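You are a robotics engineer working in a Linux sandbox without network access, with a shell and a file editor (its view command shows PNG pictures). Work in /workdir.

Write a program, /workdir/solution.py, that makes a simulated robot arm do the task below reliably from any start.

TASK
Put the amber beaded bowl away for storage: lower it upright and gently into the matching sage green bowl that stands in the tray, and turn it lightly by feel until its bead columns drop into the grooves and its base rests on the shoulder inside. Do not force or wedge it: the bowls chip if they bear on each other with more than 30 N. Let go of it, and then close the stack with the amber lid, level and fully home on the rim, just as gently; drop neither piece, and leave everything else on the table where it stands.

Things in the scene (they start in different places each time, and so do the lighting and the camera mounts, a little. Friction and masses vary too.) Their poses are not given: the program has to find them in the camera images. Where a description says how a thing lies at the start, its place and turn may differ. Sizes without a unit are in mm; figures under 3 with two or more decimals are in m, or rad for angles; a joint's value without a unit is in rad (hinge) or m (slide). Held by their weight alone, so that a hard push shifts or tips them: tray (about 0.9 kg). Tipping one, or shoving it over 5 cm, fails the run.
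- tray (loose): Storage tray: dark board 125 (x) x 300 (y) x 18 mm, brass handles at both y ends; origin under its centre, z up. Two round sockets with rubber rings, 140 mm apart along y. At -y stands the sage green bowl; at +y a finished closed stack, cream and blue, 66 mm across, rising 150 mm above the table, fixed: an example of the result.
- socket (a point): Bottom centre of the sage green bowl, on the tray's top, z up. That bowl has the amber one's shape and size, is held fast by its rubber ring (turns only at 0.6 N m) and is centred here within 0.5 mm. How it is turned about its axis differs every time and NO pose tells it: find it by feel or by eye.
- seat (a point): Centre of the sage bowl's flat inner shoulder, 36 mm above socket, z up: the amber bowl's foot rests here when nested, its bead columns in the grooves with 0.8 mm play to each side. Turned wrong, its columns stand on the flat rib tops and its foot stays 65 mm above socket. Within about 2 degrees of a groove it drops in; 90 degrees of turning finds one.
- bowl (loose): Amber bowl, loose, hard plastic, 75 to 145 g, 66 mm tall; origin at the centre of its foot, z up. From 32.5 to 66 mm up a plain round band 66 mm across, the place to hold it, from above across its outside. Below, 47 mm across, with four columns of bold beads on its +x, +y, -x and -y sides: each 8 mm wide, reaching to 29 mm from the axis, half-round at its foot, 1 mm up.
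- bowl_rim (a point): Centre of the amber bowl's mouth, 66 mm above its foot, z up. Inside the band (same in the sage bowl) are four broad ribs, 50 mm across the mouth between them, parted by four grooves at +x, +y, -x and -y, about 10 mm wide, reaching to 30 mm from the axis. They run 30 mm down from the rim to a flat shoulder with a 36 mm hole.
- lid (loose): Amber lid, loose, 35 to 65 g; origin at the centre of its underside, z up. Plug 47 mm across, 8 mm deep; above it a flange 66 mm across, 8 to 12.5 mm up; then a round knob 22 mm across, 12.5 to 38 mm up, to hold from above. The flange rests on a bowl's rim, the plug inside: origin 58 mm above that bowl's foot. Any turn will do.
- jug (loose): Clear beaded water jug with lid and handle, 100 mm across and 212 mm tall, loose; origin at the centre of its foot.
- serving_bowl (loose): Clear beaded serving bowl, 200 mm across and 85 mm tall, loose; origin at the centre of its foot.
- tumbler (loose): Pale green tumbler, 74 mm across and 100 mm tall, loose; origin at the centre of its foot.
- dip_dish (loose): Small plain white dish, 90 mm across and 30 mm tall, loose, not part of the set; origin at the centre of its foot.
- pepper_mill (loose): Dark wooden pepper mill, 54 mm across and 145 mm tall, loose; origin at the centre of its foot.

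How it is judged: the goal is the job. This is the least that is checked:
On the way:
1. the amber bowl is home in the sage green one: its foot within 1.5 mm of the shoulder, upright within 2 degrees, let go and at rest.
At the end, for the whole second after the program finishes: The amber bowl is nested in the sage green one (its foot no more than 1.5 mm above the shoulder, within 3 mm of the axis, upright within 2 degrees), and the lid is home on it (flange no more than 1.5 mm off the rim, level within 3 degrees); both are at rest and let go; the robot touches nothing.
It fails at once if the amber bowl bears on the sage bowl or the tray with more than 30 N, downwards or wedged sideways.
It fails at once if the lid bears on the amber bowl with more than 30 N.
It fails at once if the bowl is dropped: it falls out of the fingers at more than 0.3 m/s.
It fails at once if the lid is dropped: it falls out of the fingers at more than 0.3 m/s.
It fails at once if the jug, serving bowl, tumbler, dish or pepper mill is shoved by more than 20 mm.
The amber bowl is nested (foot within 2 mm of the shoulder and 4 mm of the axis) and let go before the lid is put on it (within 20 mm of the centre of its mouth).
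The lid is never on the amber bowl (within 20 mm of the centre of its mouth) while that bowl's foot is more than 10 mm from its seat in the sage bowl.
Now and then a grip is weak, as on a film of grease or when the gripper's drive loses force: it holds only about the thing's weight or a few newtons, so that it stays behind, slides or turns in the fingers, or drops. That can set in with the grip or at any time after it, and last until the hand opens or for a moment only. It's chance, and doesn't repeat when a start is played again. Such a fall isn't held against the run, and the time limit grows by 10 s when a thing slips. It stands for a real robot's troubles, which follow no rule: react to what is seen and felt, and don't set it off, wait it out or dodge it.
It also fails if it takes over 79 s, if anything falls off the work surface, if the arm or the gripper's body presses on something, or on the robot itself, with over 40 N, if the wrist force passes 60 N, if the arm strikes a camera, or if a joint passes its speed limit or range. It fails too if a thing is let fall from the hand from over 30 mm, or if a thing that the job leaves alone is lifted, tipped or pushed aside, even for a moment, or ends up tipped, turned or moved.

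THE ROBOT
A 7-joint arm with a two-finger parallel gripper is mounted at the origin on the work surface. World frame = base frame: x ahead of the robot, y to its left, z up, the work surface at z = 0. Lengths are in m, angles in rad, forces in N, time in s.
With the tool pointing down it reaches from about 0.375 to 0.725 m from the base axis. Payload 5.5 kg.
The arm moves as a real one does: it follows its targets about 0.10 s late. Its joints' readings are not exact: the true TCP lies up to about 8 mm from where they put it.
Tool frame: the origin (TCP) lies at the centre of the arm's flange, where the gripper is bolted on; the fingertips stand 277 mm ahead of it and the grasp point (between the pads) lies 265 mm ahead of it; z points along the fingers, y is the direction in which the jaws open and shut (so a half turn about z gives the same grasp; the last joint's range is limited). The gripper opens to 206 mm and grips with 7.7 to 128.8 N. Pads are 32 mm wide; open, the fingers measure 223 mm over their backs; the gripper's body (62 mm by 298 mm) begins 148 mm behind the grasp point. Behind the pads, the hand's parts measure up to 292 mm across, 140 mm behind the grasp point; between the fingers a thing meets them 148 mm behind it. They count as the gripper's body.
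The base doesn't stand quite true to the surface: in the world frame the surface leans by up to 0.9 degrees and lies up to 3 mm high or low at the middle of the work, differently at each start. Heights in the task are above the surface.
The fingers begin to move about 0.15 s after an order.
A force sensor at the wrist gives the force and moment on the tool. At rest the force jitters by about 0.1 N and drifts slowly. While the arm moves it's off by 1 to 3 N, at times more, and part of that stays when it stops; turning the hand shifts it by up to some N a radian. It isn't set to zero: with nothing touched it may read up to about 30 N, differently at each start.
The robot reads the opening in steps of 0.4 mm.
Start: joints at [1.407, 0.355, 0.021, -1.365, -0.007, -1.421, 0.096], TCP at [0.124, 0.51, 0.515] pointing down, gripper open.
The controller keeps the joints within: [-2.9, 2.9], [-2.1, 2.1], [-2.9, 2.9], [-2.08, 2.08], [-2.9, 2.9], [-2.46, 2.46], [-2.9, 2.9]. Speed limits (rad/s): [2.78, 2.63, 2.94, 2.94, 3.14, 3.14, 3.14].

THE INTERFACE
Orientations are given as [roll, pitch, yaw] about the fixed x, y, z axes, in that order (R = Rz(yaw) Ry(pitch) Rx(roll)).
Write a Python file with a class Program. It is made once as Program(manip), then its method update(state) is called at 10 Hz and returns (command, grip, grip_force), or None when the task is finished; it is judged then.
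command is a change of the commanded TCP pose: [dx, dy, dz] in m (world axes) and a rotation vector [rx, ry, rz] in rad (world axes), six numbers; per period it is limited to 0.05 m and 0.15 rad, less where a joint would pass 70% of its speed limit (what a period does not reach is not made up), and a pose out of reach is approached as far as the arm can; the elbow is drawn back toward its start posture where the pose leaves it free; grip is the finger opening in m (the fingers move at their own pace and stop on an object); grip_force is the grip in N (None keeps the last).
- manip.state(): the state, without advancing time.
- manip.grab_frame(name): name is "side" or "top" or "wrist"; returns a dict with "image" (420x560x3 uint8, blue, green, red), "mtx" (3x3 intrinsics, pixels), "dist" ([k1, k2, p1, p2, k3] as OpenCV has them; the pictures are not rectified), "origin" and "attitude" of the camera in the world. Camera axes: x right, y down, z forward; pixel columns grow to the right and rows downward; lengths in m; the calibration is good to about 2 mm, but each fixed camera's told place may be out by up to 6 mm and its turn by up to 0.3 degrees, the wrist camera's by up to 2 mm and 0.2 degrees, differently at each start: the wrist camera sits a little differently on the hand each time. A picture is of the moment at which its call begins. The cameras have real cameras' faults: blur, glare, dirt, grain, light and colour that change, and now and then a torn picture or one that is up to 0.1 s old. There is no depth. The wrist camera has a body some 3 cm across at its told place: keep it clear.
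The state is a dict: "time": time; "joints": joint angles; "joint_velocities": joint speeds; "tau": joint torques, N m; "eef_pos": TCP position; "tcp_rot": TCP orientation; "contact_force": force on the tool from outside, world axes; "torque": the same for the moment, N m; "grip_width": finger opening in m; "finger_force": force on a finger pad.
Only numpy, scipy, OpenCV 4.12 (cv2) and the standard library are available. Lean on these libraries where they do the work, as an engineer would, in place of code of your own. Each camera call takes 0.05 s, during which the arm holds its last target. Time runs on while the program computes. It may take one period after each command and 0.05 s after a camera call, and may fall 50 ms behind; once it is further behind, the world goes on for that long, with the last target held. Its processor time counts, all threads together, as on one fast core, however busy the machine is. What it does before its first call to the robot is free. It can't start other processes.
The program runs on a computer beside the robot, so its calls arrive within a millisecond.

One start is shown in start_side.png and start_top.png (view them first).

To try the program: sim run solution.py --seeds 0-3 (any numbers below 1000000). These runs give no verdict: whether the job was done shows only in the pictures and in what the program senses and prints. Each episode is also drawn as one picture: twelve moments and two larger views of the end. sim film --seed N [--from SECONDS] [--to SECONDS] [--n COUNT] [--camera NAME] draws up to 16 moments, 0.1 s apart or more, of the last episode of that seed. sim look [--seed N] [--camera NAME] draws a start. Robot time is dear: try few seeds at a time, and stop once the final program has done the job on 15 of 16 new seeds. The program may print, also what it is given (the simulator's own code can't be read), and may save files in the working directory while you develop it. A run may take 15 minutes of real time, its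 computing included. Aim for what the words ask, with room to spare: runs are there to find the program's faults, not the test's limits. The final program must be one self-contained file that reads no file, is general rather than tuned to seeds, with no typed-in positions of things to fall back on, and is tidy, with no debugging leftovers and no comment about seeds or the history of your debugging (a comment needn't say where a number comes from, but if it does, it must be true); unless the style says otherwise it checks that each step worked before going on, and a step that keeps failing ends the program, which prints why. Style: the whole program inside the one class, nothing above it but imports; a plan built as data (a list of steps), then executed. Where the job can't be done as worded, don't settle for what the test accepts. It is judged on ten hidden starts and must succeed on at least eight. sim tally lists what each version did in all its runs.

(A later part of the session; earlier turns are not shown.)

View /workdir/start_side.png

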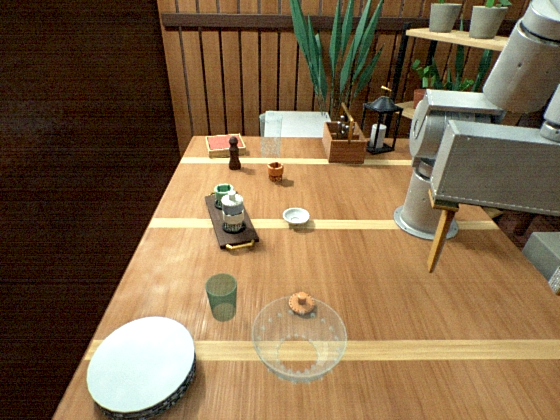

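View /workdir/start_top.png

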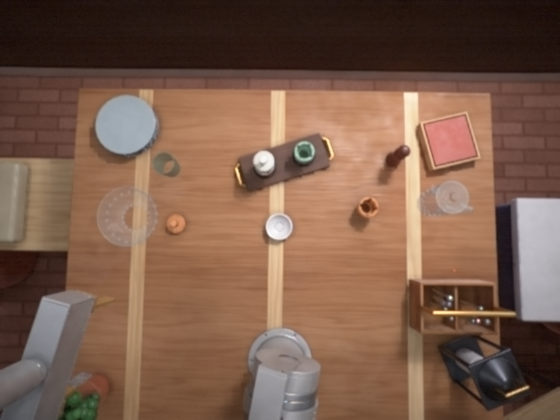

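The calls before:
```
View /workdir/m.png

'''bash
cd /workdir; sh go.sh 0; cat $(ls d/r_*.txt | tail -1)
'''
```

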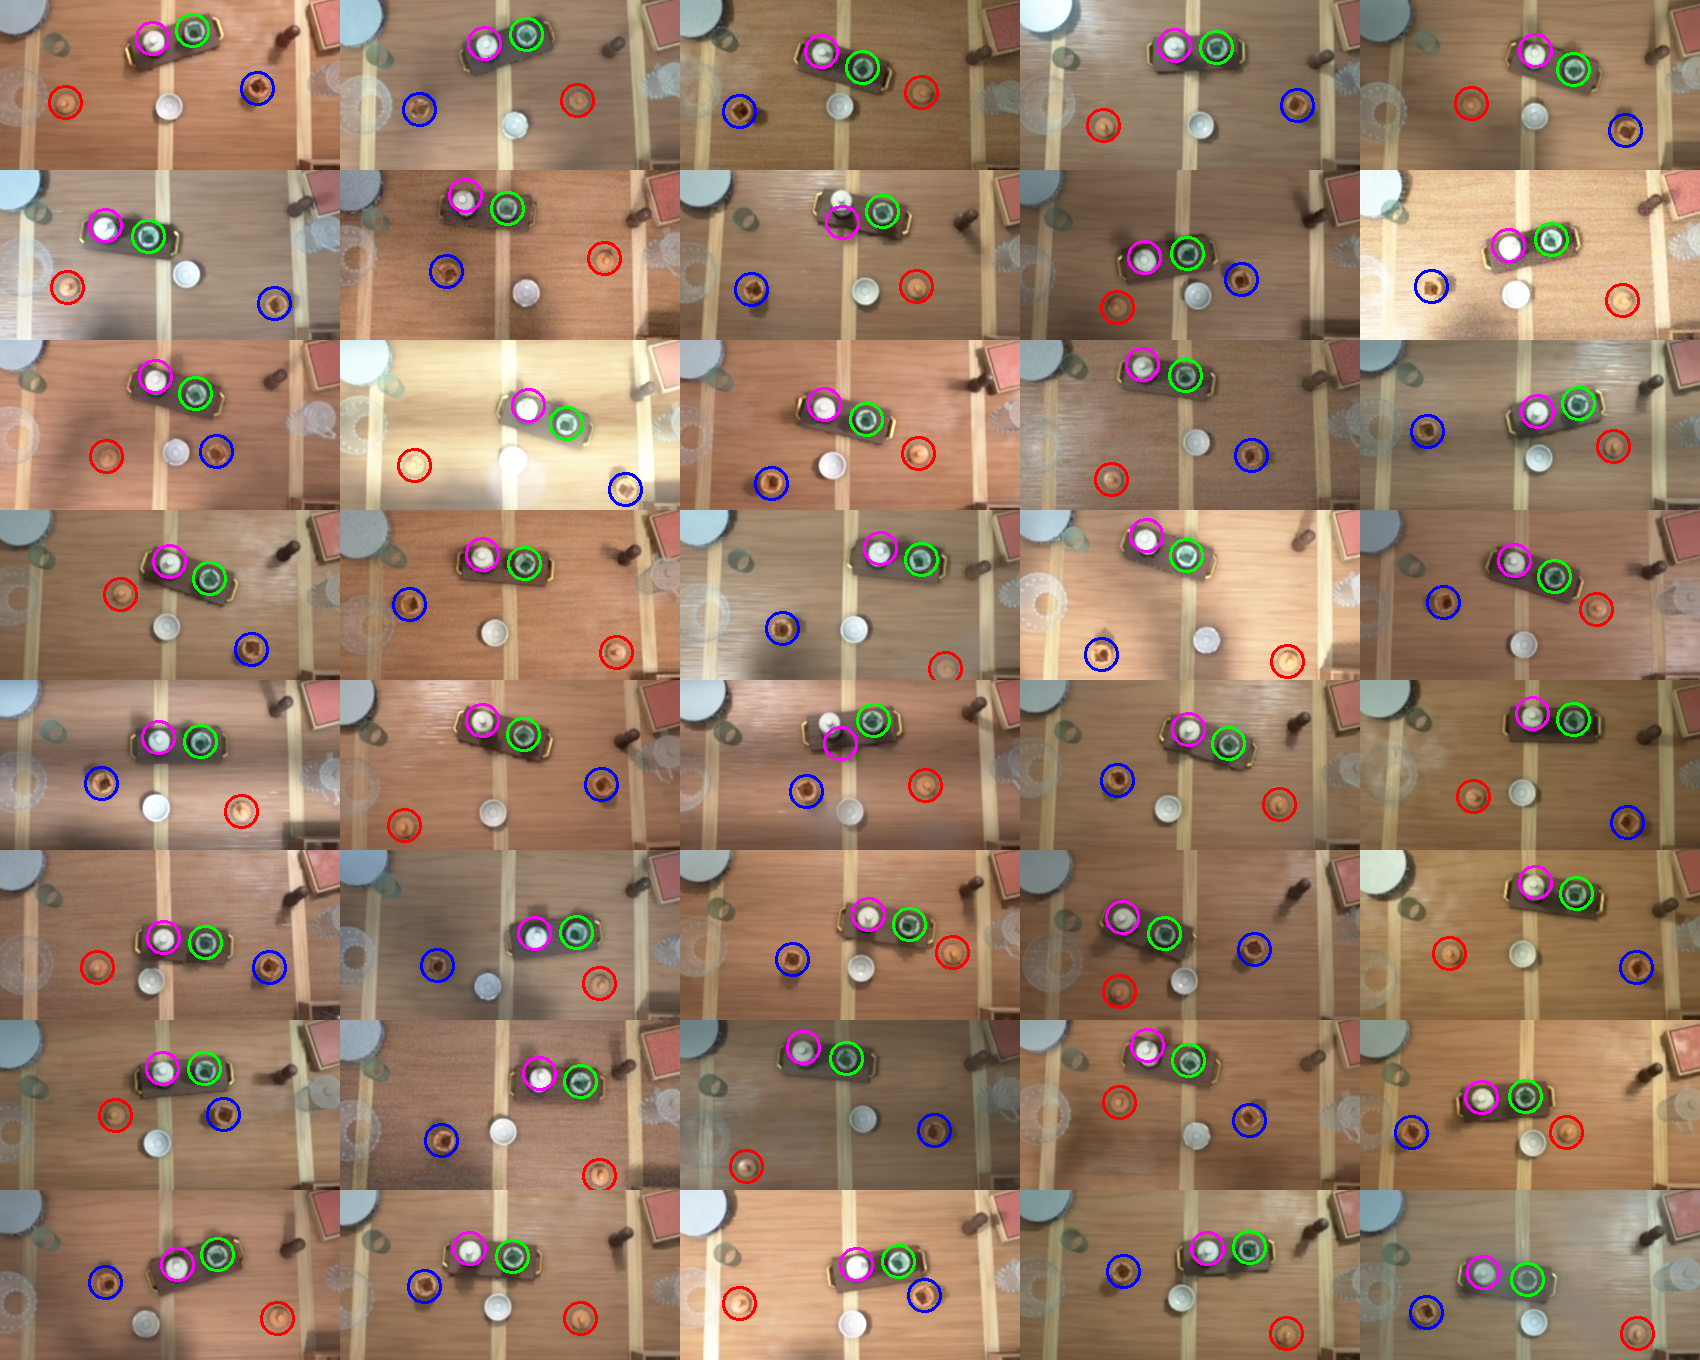

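```text
seed 0: stopped at 77.02 s: the program stopped with an error, or used up its computing time (77.02 s, 0.22 s of it while the program computed)
  peaks (forces smoothed over 0.04 s; joint_speed as a share of its limit): {'wrist_N': 22.99, 'joint_speed': 0.46}
  printed:
    Traceback (most recent call last):
      File "/workdir/dev.py", line 691, in update
        s.dumped=1;print(s.fn);pickle.dump((s.frames,s.log,s.fits),open(s.fn+'.pk','wb'))
                               ~~~~~~~~~~~^^^^^^^^^^^^^^^^^^^^^^^^^^^^^^^^^^^^^^^^^^^^^^^
    OSError: [Errno 27] File too large
    bowl feel peak side/down [ 2.83 12.71] dur 7.2
    let go of the bowl seat err [-0.04 -0.05 -0.44] tilt [-0.09  0.09]
    lid feel peak side/down [ 5.34 21.5 ] dur 33.8
    73.9 s: could not seat the lid: it does not come to rest
    /workdir/d/r_1799218440016544591
seed 0 drawn, picture: /workdir/pics/film_5_0.png
1 run
0.0 == survey the table
0.5   w 205.7 ff 0.0 q7 0.1
0.5 == gauge the sage bowl
3.1     fit sage [687.93 -23.95  82.41] [10.13  0.26  0.8 ] 0.95
4.3     fit sage [688.82 -23.21  83.38] [9.51 0.1  0.5 ] 0.97
4.5     fit sage [688.65 -24.21  83.42] [9.52 0.07 0.37] 0.97
4.6     fit sage [688.71 -24.23  83.25] [9.66 0.19 0.41] 0.96
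6.9     fit sage [686.17 -22.44  83.59] [9.71 0.5  0.56] 0.9
7.0     fit sage [686.09 -22.48  83.3 ] [9.77 0.54 0.7 ] 0.9
7.2   w 90.0 ff 0.0 q7 -0.5
7.2   shift [-2.33 -0.61  0.  ] lean [ 0.07 -0.35  0.  ] level [ 0.74  0.18 -0.  ] stack [0.75 0.1 ]
7.2 == find the bowl
8.8     fit bowl [ 527.73 -146.84   61.83] [69.96  0.1   0.98] 0.98
10.1     fit bowl [ 528.32 -147.59   63.75] [69.99  0.05  0.68] 0.96
10.3     fit bowl [ 528.35 -147.59   63.67] [70.04  0.02  0.66] 0.97
10.4   w 90.0 ff 0.0 q7 -1.76
10.4 == pick up the bowl
12.4     inhand [ -0.77   0.12 -12.64] [-20.26   0.37  -0.27] 0.87
12.6     inhand [ -0.77   0.07 -12.66] [-20.23   0.37  -0.24] 0.86
13.7     inhand [ -0.79   0.04 -12.54] [-20.26   0.37  -0.31] 0.84
13.9   w 65.5 ff 25.0 q7 -1.77
13.9 == carry the bowl
16.9   w 65.5 ff 25.0 q7 -0.49
16.9 == nest the bowl
16.9     inhand [ -1.19   0.1  -12.15] [-20.31   0.27  -0.16] 0.76
17.0     inhand [ -1.28   0.13 -11.88] [-20.37   0.32  -0.12] 0.78
18.2    e [ 0.36 -0.32 34.41] F [ 0.13 -0.06 -0.31] Mz -0.003 lag [-0.32 -0.21 -0.52] yaw 30.0 ff 12.0 65.5
18.3    e [ 0.28 -0.31 34.3 ] F [-0.04 -0.15 -0.48] Mz 0.001 lag [-0.25 -0.21 -0.41] yaw 30.0 ff 12.0 65.5
18.4    e [ 0.31 -0.29 34.29] F [-0.1  -0.44 -0.28] Mz 0.0 lag [-0.27 -0.23 -0.4 ] yaw 30.0 ff 12.0 65.5
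18.4     inhand [-1.14  0.08 -9.27] [-22.45   0.26  -0.07] 0.73
18.4     inhand [-1.11  0.11 -9.42] [-22.49   0.31  -0.04] 0.72
18.6    e [ 0.49 -0.15 31.67] F [-0.04 -0.16  0.01] Mz 0.003 lag [-0.42 -0.3  -0.88] yaw 30.0 ff 12.0 65.5
18.6     inhand [-1.27  0.11 -8.95] [-22.49   0.31  -0.03] 0.74
18.7    e [ 0.34 -0.25 31.1 ] F [-0.11 -0.27 -0.24] Mz -0.001 lag [-0.34 -0.24 -0.77] yaw 30.0 ff 12.0 65.5
18.7     inhand [-1.17  0.11 -9.16] [-22.44   0.35  -0.06] 0.74
18.9    e [ 0.18 -0.19 30.54] F [ 0.08 -0.25 -0.34] Mz -0.004 lag [-0.24 -0.34 -0.72] yaw 30.0 ff 12.0 65.5
18.9     inhand [-1.28  0.1  -8.91] [-22.44   0.36  -0.05] 0.77
19.0    e [ 0.22 -0.28 30.13] F [ 0.08 -0.6  -0.26] Mz -0.006 lag [-0.29 -0.28 -0.8 ] yaw 30.0 ff 12.0 65.5
19.0     inhand [-1.19  0.06 -9.21] [-22.48   0.3   -0.1 ] 0.75
19.2    e [ 0.2  -0.32 29.62] F [ 0.32 -0.17 -0.3 ] Mz -0.01 lag [-0.3  -0.25 -0.79] yaw 30.0 ff 12.0 65.5
19.2     inhand [-1.17  0.12 -9.17] [-22.43   0.31  -0.04] 0.75
19.3    e [ 0.17 -0.3  29.11] F [ 0.01 -0.29 -0.46] Mz -0.003 lag [-0.29 -0.28 -0.79] yaw 30.0 ff 12.0 65.5
19.3     inhand [-1.14  0.1  -9.35] [-22.44   0.34  -0.05] 0.76
19.5    e [ 0.14 -0.31 28.61] F [-0.28 -0.34 -0.27] Mz -0.001 lag [-0.28 -0.28 -0.78] yaw 30.0 ff 12.0 65.5
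19.5     inhand [-1.14  0.09 -9.36] [-22.44   0.24  -0.02] 0.73
19.6    e [ 0.13 -0.34 28.12] F [ 0.21 -0.13 -0.06] Mz 0.002 lag [-0.28 -0.25 -0.79] yaw 30.0 ff 12.0 65.5
19.6     inhand [-1.15  0.08 -9.27] [-22.45   0.29  -0.03] 0.75
19.8    e [ 0.12 -0.33 27.61] F [ 0.2  -0.21 -0.12] Mz -0.006 lag [-0.27 -0.26 -0.76] yaw 30.0 ff 12.0 65.5
19.8     inhand [-1.18  0.09 -9.24] [-22.46   0.28  -0.05] 0.75
19.9    e [ 0.11 -0.33 27.14] F [ 0.11 -0.34 -0.21] Mz 0.0 lag [-0.28 -0.26 -0.77] yaw 30.0 ff 12.0 65.5
19.9     inhand [-1.18  0.11 -9.3 ] [-22.39   0.23  -0.05] 0.76
20.1    e [ 0.12 -0.32 26.67] F [ 0.24 -0.29 -0.31] Mz -0.003 lag [-0.29 -0.27 -0.79] yaw 30.0 ff 12.0 65.5
20.1     inhand [-1.21  0.09 -9.16] [-22.43   0.34  -0.06] 0.75
20.2    e [ 0.11 -0.32 26.18] F [-0.1  -0.26 -0.1 ] Mz 0.002 lag [-0.29 -0.27 -0.8 ] yaw 30.0 ff 12.0 65.5
20.2     inhand [-1.18  0.1  -9.25] [-22.45   0.3   -0.04] 0.74
20.4    e [ 0.09 -0.33 25.68] F [-0.1  -0.57 -0.01] Mz 0.001 lag [-0.27 -0.26 -0.78] yaw 30.0 ff 12.0 65.5
20.4     inhand [-1.13  0.08 -9.36] [-22.44   0.32  -0.09] 0.75
20.5    e [ 0.07 -0.36 25.19] F [-0.07 -0.52 -0.18] Mz -0.001 lag [-0.26 -0.22 -0.76] yaw 30.0 ff 12.0 65.5
20.5     inhand [-1.09  0.07 -9.44] [-22.45   0.35  -0.06] 0.76
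20.7    e [ 0.07 -0.35 24.73] F [ 0.12 -0.37 -0.29] Mz 0.002 lag [-0.25 -0.22 -0.78] yaw 30.0 ff 12.0 65.5
20.7     inhand [-1.11  0.08 -9.38] [-22.41   0.31  -0.1 ] 0.76
20.8    e [ 0.13 -0.35 24.16] F [-0.3  -0.56  0.1 ] Mz 0.021 lag [-0.32 -0.19 -1.42] yaw 30.0 ff 12.0 65.5
20.8     inhand [-1.1   0.06 -9.32] [-22.38   0.32  -0.07] 0.77
21.0    e [ 0.07 -0.37 23.11] F [-0.31 -0.8  -0.33] Mz 0.018 lag [-0.27 -0.16 -1.46] yaw 30.0 ff 12.0 65.5
21.0     inhand [-1.15  0.06 -9.26] [-22.46   0.35  -0.09] 0.76
21.1    e [ 0.1  -0.33 22.15] F [-0.71 -0.51 -0.13] Mz 0.028 lag [-0.31 -0.17 -1.7 ] yaw 30.0 ff 12.0 65.5
21.1     inhand [-1.21  0.12 -9.12] [-22.51   0.37  -0.06] 0.76
21.3    e [ 0.13 -0.31 21.21] F [-0.91 -0.68  0.41] Mz 0.045 lag [-0.35 -0.16 -1.91] yaw 30.0 ff 12.0 65.5
21.3     inhand [-1.17  0.12 -9.22] [-22.39   0.37  -0.06] 0.77
21.4    e [ 0.15 -0.3  20.27] F [-1.38 -0.69  0.45] Mz 0.058 lag [-0.39 -0.15 -1.97] yaw 30.0 ff 12.0 65.5
21.4     inhand [-1.17  0.12 -9.16] [-22.48   0.39  -0.06] 0.78
21.6    e [ 0.19 -0.28 19.46] F [-1.42 -0.69  0.19] Mz 0.061 lag [-0.45 -0.15 -2.15] yaw 30.0 ff 12.0 65.5
21.6     inhand [-1.17  0.11 -9.21] [-22.51   0.43  -0.06] 0.79
21.7    e [ 0.22 -0.26 18.63] F [-1.76 -1.11  0.31] Mz 0.077 lag [-0.52 -0.16 -2.37] yaw 30.0 ff 12.0 65.5
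21.7     inhand [-1.15  0.14 -9.22] [-22.51   0.45  -0.01] 0.77
21.9    e [ 0.23 -0.25 17.73] F [-2.07 -1.2   0.84] Mz 0.092 lag [-0.6  -0.16 -2.5 ] yaw 30.0 ff 12.0 65.5
21.9     inhand [-1.14  0.09 -9.25] [-22.47   0.48  -0.09] 0.79
22.0    e [ 0.2  -0.24 16.83] F [-2.3  -1.28  0.46] Mz 0.084 lag [-0.66 -0.18 -2.46] yaw 30.0 ff 12.0 65.5
22.0     inhand [-1.08  0.1  -9.46] [-22.54   0.45  -0.06] 0.77
22.2    e [ 0.16 -0.23 15.7 ] F [-2.25 -1.39  0.57] Mz 0.087 lag [-0.73 -0.22 -2.31] yaw 30.0 ff 12.0 65.5
22.2     inhand [-1.11  0.08 -9.43] [-22.48   0.41  -0.06] 0.77
22.3    e [ 0.05 -0.25 13.94] F [-0.94 -1.28  0.39] Mz 0.061 lag [-0.72 -0.23 -1.5 ] yaw 30.0 ff 12.0 65.5
22.3     inhand [-1.14  0.12 -9.32] [-22.45   0.37  -0.08] 0.76
22.5    e [-0.06 -0.29 12.74] F [-0.38 -1.56  0.02] Mz 0.05 lag [-0.66 -0.19 -1.3 ] yaw 30.0 ff 12.0 65.5
22.5     inhand [-1.15  0.1  -9.31] [-22.45   0.35  -0.03] 0.78
22.6    e [-0.12 -0.27 11.73] F [ 0.07 -1.85  0.32] Mz 0.034 lag [-0.63 -0.19 -1.4 ] yaw 30.0 ff 12.0 65.5
22.6     inhand [-1.19  0.11 -9.33] [-22.47   0.39  -0.07] 0.77
22.8    e [-0.24 -0.3  10.59] F [ 0.44 -2.08  0.31] Mz 0.036 lag [-0.51 -0.16 -1.28] yaw 30.0 ff 12.0 65.5
22.8     inhand [-1.16  0.09 -9.35] [-22.38   0.29  -0.1 ] 0.78
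22.9    e [-0.38 -0.31  9.51] F [ 0.41 -2.1   0.37] Mz 0.04 lag [-0.35 -0.16 -1.22] yaw 30.0 ff 12.0 65.5
22.9     inhand [-1.15  0.08 -9.32] [-22.42   0.38  -0.08] 0.75
23.1    e [-0.41 -0.32  8.49] F [-0.01 -2.5   0.42] Mz 0.049 lag [-0.28 -0.17 -1.19] yaw 30.0 ff 12.0 65.5
23.1     inhand [-1.15  0.12 -9.37] [-22.51   0.37  -0.08] 0.76
23.2    e [-0.38 -0.31  7.48] F [ 0.2  -2.1   0.16] Mz 0.045 lag [-0.27 -0.22 -1.17] yaw 30.0 ff 12.0 65.5
23.2     inhand [-1.09  0.09 -9.52] [-22.44   0.35  -0.07] 0.76
23.4    e [-0.33 -0.31  6.48] F [ 0.46 -2.06  0.56] Mz 0.045 lag [-0.27 -0.25 -1.24] yaw 30.0 ff 12.0 65.5
23.4     inhand [-1.21  0.07 -9.17] [-22.45   0.38  -0.11] 0.76
23.5    e [-0.32 -0.31  5.41] F [ 0.18 -1.76  0.17] Mz 0.05 lag [-0.24 -0.28 -1.12] yaw 30.0 ff 12.0 65.5
23.5     inhand [-1.19  0.08 -9.2 ] [-22.46   0.37  -0.09] 0.76
23.7    e [-0.28 -0.3   4.45] F [-0.06 -2.17 -0.04] Mz 0.04 lag [-0.26 -0.3  -1.22] yaw 30.0 ff 12.0 65.5
23.7     inhand [-1.14  0.11 -9.3 ] [-22.46   0.38  -0.04] 0.75
23.8    e [-0.29 -0.3   3.47] F [ 0.43 -2.07 -0.1 ] Mz 0.035 lag [-0.23 -0.35 -0.7 ] yaw 30.0 ff 12.0 65.5
23.8     inhand [-1.11  0.09 -9.47] [-22.48   0.33  -0.05] 0.73
24.0    e [-0.28 -0.31  3.02] F [ 0.09 -1.64 -0.06] Mz 0.029 lag [-0.21 -0.38 -0.74] yaw 30.0 ff 12.0 65.5
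24.0     inhand [-1.05  0.12 -9.55] [-22.45   0.34  -0.06] 0.74
24.1    e [-0.17 -0.33  2.61] F [ 0.31 -1.24  0.03] Mz 0.025 lag [-0.3  -0.39 -0.8 ] yaw 30.0 ff 12.0 65.5
24.1     inhand [-1.03  0.1  -9.65] [-22.45   0.32  -0.04] 0.72
24.3    e [-0.17 -0.34  2.12] F [ 0.29 -1.24  0.04] Mz 0.017 lag [-0.3  -0.39 -0.77] yaw 30.0 ff 12.0 65.5
24.3     inhand [-0.99  0.07 -9.75] [-22.45   0.35  -0.02] 0.74
24.4    e [-0.21 -0.37  1.64] F [ 0.22 -1.14  0.04] Mz 0.014 lag [-0.27 -0.37 -0.74] yaw 30.0 ff 12.0 65.5
24.4     inhand [-1.04  0.08 -9.54] [-22.48   0.35  -0.06] 0.74
24.6    e [-0.2  -0.38  1.18] F [ 0.18 -0.79 -0.07] Mz 0.01 lag [-0.26 -0.36 -0.75] yaw 30.0 ff 12.0 65.5
24.6     inhand [-1.06  0.09 -9.54] [-22.43   0.33  -0.07] 0.77
24.7    e [-0.21 -0.39  0.71] F [-0.18 -0.76 -0.24] Mz 0.015 lag [-0.26 -0.35 -0.75] yaw 30.0 ff 12.0 65.5
24.7     inhand [-1.03  0.07 -9.62] [-22.43   0.34  -0.07] 0.75
24.9    e [-0.18 -0.4   0.25] F [-0.04 -0.64 -0.22] Mz 0.004 lag [-0.27 -0.34 -0.78] yaw 30.0 ff 12.0 65.5
24.9     inhand [-1.15  0.05 -9.37] [-22.52   0.29  -0.13] 0.76
25.0    e [-0.03 -0.34 -0.04] F [-0.78  0.7   6.04] Mz -0.006 lag [-0.43 -0.4  -0.99] yaw 30.0 ff 12.0 65.5
25.0     inhand [-1.12  0.1  -9.41] [-22.47   0.4   -0.03] 0.77
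25.2    e [ 0.04 -0.3  -0.13] F [-1.59  1.23 11.57] Mz 0.001 lag [-0.53 -0.45 -0.61] yaw 30.0 ff 12.0 65.5
25.2     inhand [-1.06  0.11 -9.47] [-22.43   0.53  -0.06] 0.75
25.3    e [ 0.1  -0.29 -0.14] F [-2.59  1.15 12.71] Mz 0.002 lag [-0.66 -0.46  0.37] yaw 30.0 ff 12.0 65.5
25.3     inhand [-1.12  0.06 -9.29] [-22.45   0.59  -0.09] 0.76
25.3   w 65.5 ff 12.0 q7 -0.44
25.3 == let go of the bowl
27.1     fit bowl [688.54 -22.35 118.99] [8.12 0.33 0.7 ] 0.83
27.2     fit bowl [688.51 -22.32 118.92] [8.1  0.22 0.6 ] 0.8
27.4   w 90.0 ff 0.0 q7 -0.44
27.4   seat err [-0.04 -0.05 -0.44] [-0.09  0.09]
27.4 == find the lid
29.2     fit lid [447.3  249.11  13.61] [-2.69  1.29  0.18] 0.99
30.6     fit lid [448.88 248.33  13.48] [3.91 0.86 0.62] 0.99
30.8     fit lid [448.92 248.24  12.84] [2.82 1.05 0.47] 0.98
30.9   w 90.0 ff 0.0 q7 -0.95
30.9 == pick up the lid
33.2     inhand [-1.37 -0.12 18.52] [-94.28  -0.83  -0.57] 0.73
33.4     inhand [ 1.45 -0.48  8.45] [-102.83   -0.52   -0.33] 0.77
33.5     inhand [-0.96 -0.12 17.16] [-93.11  -0.55   0.22] 0.76
33.7     inhand [-0.99 -0.14 17.2 ] [-93.84  -1.05   0.37] 0.7
34.8     inhand [-0.59 -0.21 15.81] [-82.    -0.28   0.8 ] 0.63
35.0   w 21.6 ff 25.0 q7 -1.0
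35.0 == carry the lid
38.6   w 21.6 ff 25.0 q7 -1.16
38.6 == seat the lid
38.6     inhand [-0.98 -0.   17.35] [-74.99  -0.47   2.6 ] 0.67
38.7     inhand [ 0.37 -0.14 10.74] [-65.67  -3.62   3.43] 0.64
38.9     inhand [ 0.59 -0.26 10.68] [-68.36  -3.01   3.26] 0.65
40.2    e [ 0.22  0.18 12.18] F [ 0.42  0.08 -0.84] Mz -0.001 lag [-0.22 -0.42 -0.24] yaw 70.0 ff 12.0 21.6
40.3    e [ 0.08  0.13 12.2 ] F [ 0.27 -0.52 -1.78] Mz -0.001 lag [-0.08 -0.38 -0.26] yaw 70.0 ff 12.0 21.6
40.4    e [ 0.04  0.13 12.24] F [ 0.3  -0.11 -1.67] Mz 0.003 lag [-0.04 -0.37 -0.3 ] yaw 70.0 ff 12.0 21.6
40.4     fit lid NONE 0.49 [688.58 -22.27 135.69]
40.6    e [ 0.04  0.15 12.24] F [ 0.29 -0.14 -1.62] Mz 0.004 lag [-0.05 -0.44 -0.8 ] yaw 70.0 ff 12.0 21.6
40.6     fit lid NONE 0.5 [688.59 -22.25 135.7 ]
40.7    e [ 0.27  0.04 12.11] F [-1.14  0.61  5.12] Mz 0.007 lag [-0.27 -0.39 -1.16] yaw 70.0 ff 12.0 21.6
40.7     fit lid NONE 0.4 [688.81 -22.36 135.56]
40.9    e [ 0.29 -0.   12.09] F [-1.39  1.26  6.24] Mz 0.002 lag [-0.34 -0.39 -0.9 ] yaw 70.0 ff 12.0 21.6
40.9     fit lid NONE 0.5 [688.83 -22.4  135.54]
41.0    e [ 0.29  0.04 12.12] F [-0.59  0.45  3.46] Mz -0.004 lag [-0.42 -0.43 -0.55] yaw 70.0 ff 12.0 21.6
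41.0     fit lid NONE 0.47 [688.83 -22.36 135.58]
41.2    e [ 0.27 -0.02 12.16] F [0.02 0.7  1.92] Mz -0.026 lag [-0.46 -0.41 -0.54] yaw 70.0 ff 12.0 21.6
41.2     fit lid NONE 0.46 [688.81 -22.42 135.61]
41.3    e [ 0.11 -0.09 12.13] F [1.08 0.01 2.69] Mz -0.024 lag [-0.36 -0.36 -0.67] yaw 70.7 ff 12.0 21.6
41.3     fit lid NONE 0.48 [688.65 -22.48 135.59]
41.5    e [ 0.02 -0.18 12.1 ] F [0.52 0.09 4.51] Mz -0.031 lag [-0.3  -0.28 -0.7 ] yaw 71.3 ff 12.0 21.6
41.5     fit lid NONE 0.32 [688.56 -22.57 135.56]
41.6    e [ 0.01 -0.22 12.12] F [ 0.38 -0.05  3.44] Mz -0.022 lag [-0.3  -0.23 -0.54] yaw 71.9 ff 12.0 21.6
41.6     fit lid NONE 0.33 [688.55 -22.61 135.57]
41.8    e [-0.   -0.21 12.13] F [ 0.02 -0.07  3.51] Mz -0.029 lag [-0.29 -0.22 -0.51] yaw 72.5 ff 12.0 21.6
41.8     fit lid NONE 0.36 [688.54 -22.61 135.58]
41.9    e [-0.02 -0.19 12.13] F [ 0.46 -0.68  3.45] Mz -0.018 lag [-0.28 -0.22 -0.47] yaw 73.1 ff 12.0 21.6
41.9     fit lid NONE 0.54 [688.52 -22.59 135.59]
42.1    e [-0.07 -0.1  12.13] F [ 0.67 -0.1   3.42] Mz -0.029 lag [-0.24 -0.3  -0.43] yaw 73.7 ff 12.0 21.6
42.1     fit lid NONE 0.38 [688.47 -22.5  135.59]
42.2    e [-0.08 -0.03 12.14] F [ 0.46 -0.94  3.09] Mz -0.028 lag [-0.21 -0.37 -0.39] yaw 74.1 ff 12.0 21.6
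42.2     fit lid NONE 0.36 [688.46 -22.43 135.59]
42.4    e [-0.08 -0.02 12.13] F [ 0.37 -0.59  3.4 ] Mz 0.027 lag [-0.19 -0.4  -0.39] yaw 73.6 ff 12.0 21.6
42.4     fit lid NONE 0.48 [688.46 -22.42 135.58]
42.5    e [-0.08 -0.02 12.13] F [ 0.37 -0.24  3.6 ] Mz 0.031 lag [-0.18 -0.42 -0.36] yaw 73.0 ff 12.0 21.6
42.5     fit lid NONE 0.49 [688.46 -22.42 135.59]
42.7    e [-0.2  -0.75 12.17] F [0.85 0.39 0.38] Mz 0.002 lag [-0.03  0.28 -0.34] yaw 72.3 ff 12.0 21.6
42.7     fit lid NONE 0.34 [688.34 -23.14 135.63]
42.8    e [-0.58 -1.84 12.28] F [1.67 2.25 3.  ] Mz 0.037 lag [ 0.4   1.49 -0.79] yaw 71.8 ff 12.0 21.6
42.8     fit lid NONE 0.41 [687.96 -24.23 135.73]
43.0    e [-0.57 -1.68 12.31] F [1.19 1.45 1.22] Mz 0.029 lag [ 0.54  1.75 -0.83] yaw 71.7 ff 12.0 21.6
43.0     inhand [ 10.24  -0.94 -17.66] [-34.    -6.29  -2.29] 0.58
43.0     fit lid NONE 0.47 [688.08 -23.82 135.83]
43.2    e [-0.03 -0.5  12.65] F [ 0.66 -0.19 -1.71] Mz 0.001 lag [ 0.11  0.85 -1.67] yaw 71.7 ff 12.0 21.6
43.2     fit lid NONE 0.43 [688.51 -22.9  136.11]
43.3    e [ 0.01  0.06 12.67] F [ 0.25 -0.06 -1.64] Mz 0.006 lag [ 0.08  0.39 -2.19] yaw 71.7 ff 12.0 21.6
< truncated lines 205-427 >
...it lid NONE 0.5 [688.44 -21.77 145.55]
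59.9    e [-0.09  0.64 22.11] F [-0.09  0.68 -2.  ] Mz 0.002 lag [ 0.15 -0.56 -0.18] yaw 91.4 ff 12.0 21.6
59.9     fit lid NONE 0.5 [688.45 -21.76 145.56]
60.1    e [-0.09  0.63 22.11] F [-0.08  0.5  -2.13] Mz 0.0 lag [ 0.14 -0.3  -0.68] yaw 91.4 ff 12.0 21.6
60.1     inhand [3.62 0.   1.85] [-18.33 -11.87  -2.92] 0.58
60.2    e [-0.16  0.14 22.15] F [-0.39  1.3  -1.7 ] Mz -0.002 lag [ 0.21  0.44 -1.21] yaw 91.4 ff 12.0 21.6
60.2     fit lid NONE 0.52 [688.38 -22.26 145.6 ]
60.4    e [-0.17 -1.89 22.31] F [-0.59  1.62 -0.97] Mz -0.006 lag [ 0.23  2.82 -1.88] yaw 91.2 ff 12.0 21.6
60.4     fit lid NONE 0.43 [688.37 -24.29 145.77]
60.5    e [ 1.02 -1.28 22.34] F [-0.3   0.67 -1.42] Mz -0.004 lag [-0.96  2.98 -2.41] yaw 91.3 ff 12.0 21.6
60.5     fit lid NONE 0.49 [689.56 -23.68 145.8 ]
60.7    e [ 0.63  1.09 21.42] F [-0.18  0.44 -1.83] Mz 0.011 lag [-0.81  1.25 -1.97] yaw 91.4 ff 12.0 21.6
60.7     fit lid NONE 0.37 [689.17 -21.3  144.87]
60.8    e [-0.07  2.36 20.36] F [-0.12 -0.25 -2.04] Mz 0.007 lag [-0.27  0.16 -1.41] yaw 91.5 ff 12.0 21.6
60.8     fit lid NONE 0.38 [688.47 -20.04 143.82]
61.0    e [-0.16  2.67 19.89] F [-0.13 -0.19 -1.96] Mz 0.005 lag [-0.2  -0.24 -1.44] yaw 91.4 ff 12.0 21.6
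61.0     fit lid NONE 0.48 [688.38 -19.73 143.35]
61.1    e [-0.02  2.61 19.68] F [ 0.13 -0.3  -1.68] Mz 0.006 lag [-0.33 -0.33 -1.73] yaw 91.4 ff 12.0 21.6
61.1     fit lid NONE 0.45 [688.52 -19.79 143.14]
61.3    e [ 0.03  2.5  19.43] F [-0.08 -0.33 -1.58] Mz 0.004 lag [-0.4  -0.35 -1.98] yaw 91.4 ff 12.0 21.6
61.3     fit lid NONE 0.35 [688.57 -19.9  142.88]
61.4    e [ 0.13  2.43 19.29] F [-1.01  0.62  4.73] Mz 0.015 lag [-0.54 -0.39 -2.33] yaw 91.3 ff 12.0 21.6
61.4     fit lid NONE 0.48 [688.67 -19.97 142.74]
61.6    e [ 0.13  2.38 19.21] F [-1.42  1.16  8.06] Mz 0.023 lag [-0.6  -0.44 -2.06] yaw 91.3 ff 12.0 21.6
61.6     fit lid NONE 0.35 [688.68 -20.02 142.67]
61.7    e [ 0.08  2.37 19.23] F [-0.41  1.06  7.58] Mz 0.021 lag [-0.63 -0.51 -1.47] yaw 91.3 ff 12.0 21.6
61.7     fit lid NONE 0.41 [688.62 -20.02 142.68]
61.9    e [ 0.03  2.38 19.24] F [-0.32  0.96  7.43] Mz -0.048 lag [-0.64 -0.61 -0.92] yaw 91.6 ff 12.0 21.6
61.9     fit lid NONE 0.35 [688.57 -20.02 142.69]
62.0    e [-0.02  2.36 19.25] F [-0.28  0.41  7.55] Mz -0.061 lag [-0.68 -0.68 -0.4 ] yaw 92.5 ff 12.0 21.6
62.0     fit lid NONE 0.31 [688.52 -20.04 142.7 ]
62.2    e [-0.07  2.35 19.24] F [-0.15 -0.22  7.48] Mz -0.058 lag [-0.71 -0.76  0.15] yaw 93.4 ff 12.0 21.6
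62.2     fit lid NONE 0.43 [688.47 -20.04 142.7 ]
62.3    e [ 0.04  3.25 19.19] F [-0.69 -2.54 11.92] Mz -0.022 lag [-0.9  -1.74  0.76] yaw 94.4 ff 12.0 21.6
62.3     fit lid NONE 0.38 [688.58 -19.15 142.64]
62.5    e [ 0.34  4.02 19.17] F [-1.68 -2.89 14.34] Mz -0.038 lag [-1.32 -2.84  1.77] yaw 95.5 ff 12.0 21.6
62.5     fit lid NONE 0.48 [688.88 -18.38 142.63]
62.6    e [ 0.31  4.31 19.18] F [-0.23 -1.87 12.98] Mz -0.08 lag [-1.52 -3.65  2.75] yaw 96.6 ff 12.0 21.6
62.6     fit lid NONE 0.5 [688.85 -18.09 142.64]
62.8    e [-0.21  4.79 19.38] F [ 0.64 -0.27  0.67] Mz -0.006 lag [-1.17 -4.65  3.55] yaw 97.6 ff 12.0 21.6
62.8     fit lid NONE 0.5 [688.33 -17.6  142.84]
62.9    e [-1.83  3.43 20.4 ] F [-0.71  0.24 -1.49] Mz 0.003 lag [ 0.38 -3.9   2.22] yaw 98.4 ff 12.0 21.6
62.9     fit lid NONE 0.22 [686.71 -18.96 143.85]
63.1    e [-2.14  1.22 21.27] F [-0.09  0.44 -1.45] Mz 0.001 lag [ 1.   -2.01  0.84] yaw 98.4 ff 12.0 21.6
63.1     inhand [2.52 0.07 4.81] [-52.49 -11.82  -3.04] 0.58
63.2    e [-1.8   0.2  21.77] F [-0.01  0.39 -2.21] Mz 0.0 lag [ 1.05 -0.87 -0.16] yaw 98.4 ff 12.0 21.6
63.2     fit lid NONE 0.37 [686.74 -22.19 145.22]
63.4    e [-0.43  0.11 22.82] F [-0.25  0.56 -1.59] Mz -0.0 lag [-0.01 -0.46 -1.7 ] yaw 98.4 ff 12.0 21.6
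63.4     fit lid NONE 0.37 [688.11 -22.28 146.27]
63.5    e [ 0.06  0.09 23.17] F [-0.67  0.48 -1.57] Mz 0.002 lag [-0.46 -0.1  -2.55] yaw 98.4 ff 12.0 21.6
63.5     fit lid NONE 0.51 [688.6  -22.31 146.62]
63.7    e [ 0.06  0.1  23.17] F [-0.53  0.67 -1.8 ] Mz 0.006 lag [-0.53  0.23 -3.05] yaw 98.4 ff 12.0 21.6
63.7     inhand [ 4.61 -0.07 -1.75] [-55.79 -11.45  -3.39] 0.58
63.7     inhand [2.13 0.36 6.66] [-28.23 -12.71  -4.28] 0.58
63.9    e [-0.46 -1.36 22.21] F [-0.07  0.62 -1.33] Mz 0.01 lag [-0.08  2.02 -2.59] yaw 98.3 ff 12.0 21.6
63.9     fit lid NONE 0.48 [688.08 -23.75 145.66]
64.0    e [-0.86 -1.26 21.23] F [-0.42  1.79  0.03] Mz 0.005 lag [ 0.36  2.55 -2.11] yaw 98.3 ff 12.0 21.6
64.0     fit lid NONE 0.35 [687.68 -23.65 144.69]
64.2    e [ 0.13  0.41 20.6 ] F [-0.63  0.59 -1.17] Mz 0.003 lag [-0.52  1.52 -1.86] yaw 98.4 ff 12.0 21.6
64.2     inhand [2.95 0.14 3.74] [-21.84 -12.42  -3.59] 0.62
64.3    e [ 0.2   1.77 19.76] F [-0.46 -0.21 -1.4 ] Mz 0.008 lag [-0.67  0.46 -1.51] yaw 98.5 ff 12.0 21.6
64.3     fit lid NONE 0.53 [688.74 -20.63 143.21]
64.5    e [ 0.08  1.88 19.18] F [-0.68  0.21 10.95] Mz 0.004 lag [-0.65  0.37 -1.43] yaw 98.5 ff 12.0 21.6
64.5     fit lid NONE 0.5 [688.62 -20.52 142.64]
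64.6    e [ 0.09  1.93 19.18] F [-0.93  0.35 10.46] Mz 0.024 lag [-0.73  0.29 -0.46] yaw 98.4 ff 12.0 21.6
64.6     fit lid NONE 0.31 [688.63 -20.46 142.64]
64.8    e [ 0.04  1.99 19.19] F [-0.41  0.06 10.44] Mz 0.021 lag [-0.74  0.21  0.45] yaw 98.4 ff 12.0 21.6
64.8     fit lid NONE 0.31 [688.58 -20.41 142.64]
64.9    e [-0.    1.98 19.2 ] F [ 0.07 -0.32 10.13] Mz -0.049 lag [-0.77  0.18  1.36] yaw 98.6 ff 12.0 21.6
64.9     fit lid NONE 0.5 [688.54 -20.42 142.65]
65.1    e [-0.06  1.96 19.19] F [-0.26 -0.6   9.91] Mz -0.045 lag [-0.82  0.15  2.24] yaw 99.5 ff 12.0 21.6
65.1     fit lid NONE 0.41 [688.48 -20.44 142.64]
65.2    e [-0.11  1.96 19.2 ] F [-0.36 -0.2   9.79] Mz -0.066 lag [-0.85  0.11  3.08] yaw 100.4 ff 12.0 21.6
65.2     fit lid NONE 0.38 [688.43 -20.44 142.65]
65.4    e [-0.66  2.95 19.15] F [ 1.16 -3.34 15.  ] Mz -0.029 lag [-0.4  -0.92  3.96] yaw 101.4 ff 12.0 21.6
65.4     fit lid NONE 0.38 [687.88 -19.45 142.6 ]
65.5    e [-1.12  3.71 19.21] F [ 1.34 -3.16 11.83] Mz -0.031 lag [ 0.11 -2.02  4.9 ] yaw 102.5 ff 12.0 21.6
65.5     fit lid NONE 0.49 [687.42 -18.68 142.66]
65.7    e [-1.82  5.16 19.34] F [ 0.3  -1.29  3.39] Mz -0.009 lag [ 0.94 -3.96  5.77] yaw 103.6 ff 12.0 21.6
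65.7     fit lid NONE 0.47 [686.72 -17.24 142.79]
65.8    e [-2.63  4.65 20.  ] F [-0.59 -0.13 -1.5 ] Mz 0.006 lag [ 2.01 -4.17  5.13] yaw 104.7 ff 12.0 21.6
65.8     fit lid NONE 0.37 [685.91 -17.75 143.46]
66.0    e [-1.26  2.6  22.36] F [-0.56  0.15 -1.54] Mz 0.006 lag [ 1.1  -2.72  2.26] yaw 105.4 ff 12.0 21.6
66.0     fit lid NONE 0.53 [687.28 -19.8  145.82]
66.1    e [-0.08  0.84 24.01] F [-0.56  0.02 -1.71] Mz 0.008 lag [ 0.13 -1.15  0.11] yaw 105.4 ff 12.0 21.6
66.1     fit lid NONE 0.37 [688.46 -21.56 147.47]
66.3    e [ 0.13  0.77 24.17] F [-0.78  0.38 -1.78] Mz 0.001 lag [-0.11 -0.93 -0.55] yaw 105.4 ff 12.0 21.6
66.3     fit lid NONE 0.31 [688.67 -21.62 147.63]
66.4    e [ 0.14  0.76 24.17] F [-0.58  0.31 -1.76] Mz 0.005 lag [-0.18 -0.75 -1.05] yaw 105.4 ff 12.0 21.6
66.4     fit lid NONE 0.46 [688.68 -21.63 147.63]
66.6    e [ 0.09  0.48 24.19] F [-0.71  0.64 -2.18] Mz 0.009 lag [-0.2  -0.29 -1.57] yaw 105.4 ff 12.0 21.6
66.6     fit lid NONE 0.32 [688.63 -21.92 147.64]
66.7    e [-0.29 -1.85 24.36] F [-0.09  0.29 -1.93] Mz 0.011 lag [ 0.12  2.26 -2.24] yaw 105.3 ff 12.0 21.6
66.7     fit lid NONE 0.35 [688.25 -24.25 147.82]
66.9    e [ 0.42 -2.49 24.42] F [-0.52  0.39 -1.7 ] Mz 0.005 lag [-0.56  3.59 -2.79] yaw 105.2 ff 12.0 21.6
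66.9     fit lid NONE 0.45 [688.96 -24.88 147.87]
67.0    e [ 0.41 -0.21 23.62] F [-0.68 -0.12 -1.59] Mz 0.009 lag [-0.68  2.14 -2.48] yaw 105.3 ff 12.0 21.6
67.0     fit lid NONE 0.49 [688.95 -22.61 147.07]
67.2    e [-0.1   1.91 22.65] F [-0.11  0.05 -1.82] Mz 0.009 lag [-0.3   0.39 -2.  ] yaw 105.5 ff 12.0 21.6
67.2     fit lid NONE 0.42 [688.44 -20.48 146.1 ]
67.3    e [-0.14  2.53 22.21] F [-0.59 -0.4  -1.49] Mz 0.002 lag [-0.28 -0.28 -2.06] yaw 105.5 ff 12.0 21.6
67.3     fit lid NONE 0.32 [688.4  -19.87 145.66]
67.5    e [-0.03  2.44 21.96] F [-0.33 -0.42 -1.23] Mz 0.006 lag [-0.4  -0.37 -2.32] yaw 105.4 ff 12.0 21.6
67.5     fit lid NONE 0.48 [688.51 -19.96 145.42]
67.6    e [-0.09  2.27 21.23] F [-0.5  -0.31 -1.47] Mz 0.007 lag [-0.37 -0.35 -2.08] yaw 105.4 ff 12.0 21.6
67.6     fit lid NONE 0.51 [688.45 -20.13 144.68]
67.8    e [-0.43  2.19 19.8 ] F [-0.5  -0.36 -1.65] Mz 0.007 lag [-0.06 -0.39 -1.16] yaw 105.3 ff 12.0 21.6
67.8     fit lid NONE 0.41 [688.11 -20.21 143.25]
67.9    e [-0.41  2.09 19.26] F [-1.42  0.74  6.34] Mz 0.014 lag [-0.05 -0.39 -1.12] yaw 105.3 ff 12.0 21.6
67.9     fit lid NONE 0.44 [688.13 -20.31 142.71]
68.1    e [-0.38  2.08 19.27] F [-1.55  0.57  5.55] Mz 0.01 lag [-0.05 -0.46 -0.73] yaw 105.3 ff 12.0 21.6
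68.1     fit lid NONE 0.36 [688.16 -20.32 142.73]
68.2    e [-0.44  2.09 19.29] F [-0.77  0.45  4.87] Mz -0.003 lag [ 0.01 -0.55 -0.45] yaw 105.3 ff 12.0 21.6
68.2     fit lid NONE 0.46 [688.1  -20.31 142.75]
68.4    e [-0.52  2.07 19.28] F [-0.52  0.44  4.42] Mz -0.023 lag [ 0.11 -0.61 -0.22] yaw 105.6 ff 12.0 21.6
68.4     fit lid NONE 0.44 [688.02 -20.33 142.73]
68.5    e [-0.56  2.05 19.3 ] F [-0.83  0.31  4.69] Mz -0.022 lag [ 0.15 -0.69 -0.09] yaw 106.5 ff 12.0 21.6
68.5     fit lid NONE 0.5 [687.98 -20.34 142.75]
68.7    e [-0.61  2.04 19.29] F [-0.64 -0.52  4.81] Mz -0.024 lag [ 0.21 -0.76  0.12] yaw 107.4 ff 12.0 21.6
68.7     fit lid NONE 0.39 [687.93 -20.36 142.74]
68.8    e [-0.55  2.67 19.24] F [-1.07 -2.22  8.03] Mz -0.016 lag [ 0.17 -1.48  0.38] yaw 108.4 ff 12.0 21.6
68.8     fit lid NONE 0.49 [687.99 -19.73 142.69]
69.0    e [-0.26  3.53 19.22] F [-1.88 -2.31 10.43] Mz -0.025 lag [-0.15 -2.61  1.02] yaw 109.5 ff 12.0 21.6
69.0     fit lid NONE 0.54 [688.28 -18.86 142.67]
69.1    e [ 0.02  4.13 19.18] F [-2.09 -2.17 12.48] Mz -0.049 lag [-0.55 -3.67  1.96] yaw 110.6 ff 12.0 21.6
69.1     fit lid NONE 0.5 [688.56 -18.27 142.64]
69.3    e [ 0.22  4.07 19.13] F [-2.76 -0.55 16.76] Mz -0.093 lag [-0.94 -4.2   3.01] yaw 111.6 ff 12.0 21.6
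69.3     fit lid NONE 0.3 [688.76 -18.33 142.58]
69.4    e [-0.07  3.91 19.09] F [-0.04  0.51 19.17] Mz -0.122 lag [-0.93 -4.59  4.04] yaw 112.6 ff 12.0 21.6
69.4     fit lid NONE 0.36 [688.47 -18.48 142.55]
69.6    e [-0.4   3.71 19.08] F [ 1.42  1.38 21.5 ] Mz -0.111 lag [-0.74 -4.89  5.05] yaw 113.6 ff 12.0 21.6
69.6     fit lid NONE 0.37 [688.14 -18.69 142.53]
69.7    e [-1.08  3.44 19.23] F [ 2.    0.7  11.36] Mz -0.025 lag [-0.12 -5.06  5.89] yaw 114.7 ff 12.0 21.6
69.7     fit lid NONE 0.46 [687.46 -18.96 142.68]
69.9    e [-2.08  3.01 19.36] F [ 0.59 -0.12  2.83] Mz 0.0 lag [ 0.96 -5.03  6.77] yaw 115.7 ff 12.0 21.6
69.9     fit lid NONE 0.51 [686.46 -19.39 142.81]
70.0    e [-3.15  1.91 20.41] F [-0.58 -0.   -2.27] Mz 0.017 lag [ 2.31 -4.24  5.67] yaw 116.3 ff 12.0 21.6
70.0     fit lid NONE 0.43 [685.4  -20.48 143.86]
70.2    e [-1.09  0.68 23.74] F [-0.58  0.35 -1.29] Mz 0.017 lag [ 0.84 -3.05  1.83] yaw 115.6 ff 12.0 21.6
70.2     fit lid NONE 0.5 [687.45 -21.72 147.19]
70.3    e [-0.03 -0.58 25.09] F [-1.15 -0.04 -1.5 ] Mz 0.014 lag [-0.08 -1.62 -0.02] yaw 115.5 ff 12.0 21.6
70.3     fit lid NONE 0.38 [688.51 -22.98 148.54]
70.5    e [-0.01 -0.68 25.1 ] F [-0.89  0.47 -1.58] Mz 0.019 lag [-0.19 -1.1  -0.52] yaw 115.5 ff 12.0 21.6
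70.5     fit lid NONE 0.32 [688.53 -23.08 148.55]
70.6    e [-0.03 -0.77 25.11] F [-0.83  0.8  -1.42] Mz 0.022 lag [-0.26 -0.57 -1.03] yaw 115.5 ff 12.0 21.6
70.6     fit lid NONE 0.43 [688.51 -23.17 148.57]
70.8    e [-0.35 -2.86 25.28] F [-1.07  1.37 -1.39] Mz 0.022 lag [-0.02  1.98 -1.7 ] yaw 115.3 ff 12.0 21.6
70.8     fit lid NONE 0.44 [688.19 -25.26 148.73]
70.9    e [-0.6  -4.18 25.38] F [-1.33  1.3  -2.  ] Mz 0.024 lag [ 0.2   4.19 -2.3 ] yaw 115.2 ff 12.0 21.6
70.9     fit lid NONE 0.46 [687.94 -26.58 148.84]
71.1    e [-0.12 -2.28 24.8 ] F [-0.78 -0.03 -1.45] Mz 0.012 lag [-0.29  3.46 -2.2 ] yaw 115.2 ff 12.0 21.6
71.1     fit lid NONE 0.34 [688.42 -24.67 148.25]
71.2    e [-0.43  0.62 23.88] F [-1.17 -0.1  -1.81] Mz 0.02 lag [-0.06  1.33 -1.77] yaw 115.4 ff 12.0 21.6
71.2     fit lid NONE 0.33 [688.11 -21.77 147.34]
71.4    e [-0.39  2.07 23.38] F [-1.04 -0.24 -1.61] Mz 0.018 lag [-0.12  0.07 -1.77] yaw 115.4 ff 12.0 21.6
71.4     fit lid NONE 0.28 [688.15 -20.32 146.84]
71.5    e [-0.27  2.31 23.14] F [-0.54 -0.46 -1.4 ] Mz 0.014 lag [-0.26 -0.26 -2.02] yaw 115.4 ff 12.0 21.6
71.5     fit lid NONE 0.45 [688.27 -20.08 146.59]
71.7    e [-0.23  2.19 22.86] F [-0.65 -0.38 -1.75] Mz 0.014 lag [-0.35 -0.28 -2.24] yaw 115.3 ff 12.0 21.6
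71.7     fit lid NONE 0.35 [688.31 -20.21 146.31]
71.8    e [-0.23  2.07 22.56] F [-0.7  -0.34 -1.84] Mz 0.019 lag [-0.4  -0.28 -2.45] yaw 115.3 ff 12.0 21.6
71.8     fit lid NONE 0.49 [688.31 -20.32 146.02]
72.0    e [-0.36  2.03 21.69] F [-0.69 -0.63 -1.59] Mz 0.016 lag [-0.33 -0.33 -2.08] yaw 115.3 ff 12.0 21.6
72.0     fit lid NONE 0.49 [688.18 -20.36 145.15]
72.1    e [-0.71  2.01 20.24] F [-0.43 -0.65 -1.87] Mz 0.01 lag [-0.02 -0.39 -1.13] yaw 115.4 ff 12.0 21.6
72.1     fit lid NONE 0.33 [687.83 -20.39 143.7 ]
72.3    e [-0.82  1.93 19.44] F [-0.6  -0.46 -1.55] Mz 0.013 lag [ 0.13 -0.4  -0.83] yaw 115.4 ff 12.0 21.6
72.3     fit lid NONE 0.32 [687.72 -20.46 142.89]
72.4    e [-0.68  1.88 19.29] F [-2.11  0.17  4.87] Mz 0.014 lag [ 0.04 -0.4  -1.17] yaw 115.4 ff 12.0 21.6
72.4     fit lid NONE 0.47 [687.86 -20.52 142.74]
72.6    e [-0.65  1.81 19.21] F [-2.46  0.97  8.76] Mz 0.013 lag [-0.   -0.38 -0.88] yaw 115.4 ff 12.0 21.6
72.6     fit lid NONE 0.48 [687.89 -20.58 142.67]
72.7    e [-0.72  1.86 19.23] F [-1.5   0.67  8.19] Mz 0.003 lag [ 0.   -0.44 -0.2 ] yaw 115.4 ff 12.0 21.6
72.7     fit lid NONE 0.4 [687.82 -20.54 142.68]
72.9    e [-0.83  1.91 19.24] F [-0.38 -0.03  6.96] Mz 0.06 lag [ 0.11 -0.52  0.42] yaw 115.3 ff 12.0 21.6
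72.9     fit lid NONE 0.29 [687.71 -20.49 142.7 ]
73.0    e [-1.26  1.83 19.24] F [0.95 0.15 7.24] Mz 0.062 lag [ 0.62 -0.47  0.9 ] yaw 114.3 ff 12.0 21.6
73.0     fit lid NONE 0.47 [687.28 -20.57 142.69]
73.2    e [-1.05  1.82 19.27] F [-1.62 -0.36  5.17] Mz 0.054 lag [ 0.57 -0.48  1.38] yaw 113.4 ff 12.0 21.6
73.2     fit lid NONE 0.43 [687.49 -20.58 142.73]
73.3    e [-0.35  1.93 19.38] F [-1.18 -0.7  -1.27] Mz 0.016 lag [-0.01 -0.6   1.53] yaw 112.3 ff 12.0 21.6
73.3     fit lid NONE 0.42 [688.19 -20.47 142.83]
73.5    e [-0.16  1.87 20.1 ] F [-0.68 -0.55 -1.78] Mz 0.01 lag [-0.24 -0.58  0.31] yaw 111.5 ff 12.0 21.6
73.5     fit lid NONE 0.3 [688.38 -20.53 143.55]
73.6    e [-0.08  1.85 20.27] F [-0.71 -0.57 -1.6 ] Mz 0.009 lag [-0.43 -0.59 -0.37] yaw 111.4 ff 12.0 21.6
73.6     fit lid NONE 0.49 [688.46 -20.55 143.73]
73.8    e [-0.1   1.94 20.26] F [-0.79 -0.05 -1.83] Mz 0.015 lag [-0.53 -0.71 -0.86] yaw 111.4 ff 12.0 21.6
73.8     fit lid NONE 0.46 [688.44 -20.46 143.72]
73.9    e [-0.22  1.39 20.31] F [-0.69 -0.35 -1.79] Mz 0.018 lag [-0.53 -0.21 -1.41] yaw 111.4 ff 12.0 21.6
73.9 !! it does not come to rest
75.8 == find the lid
```

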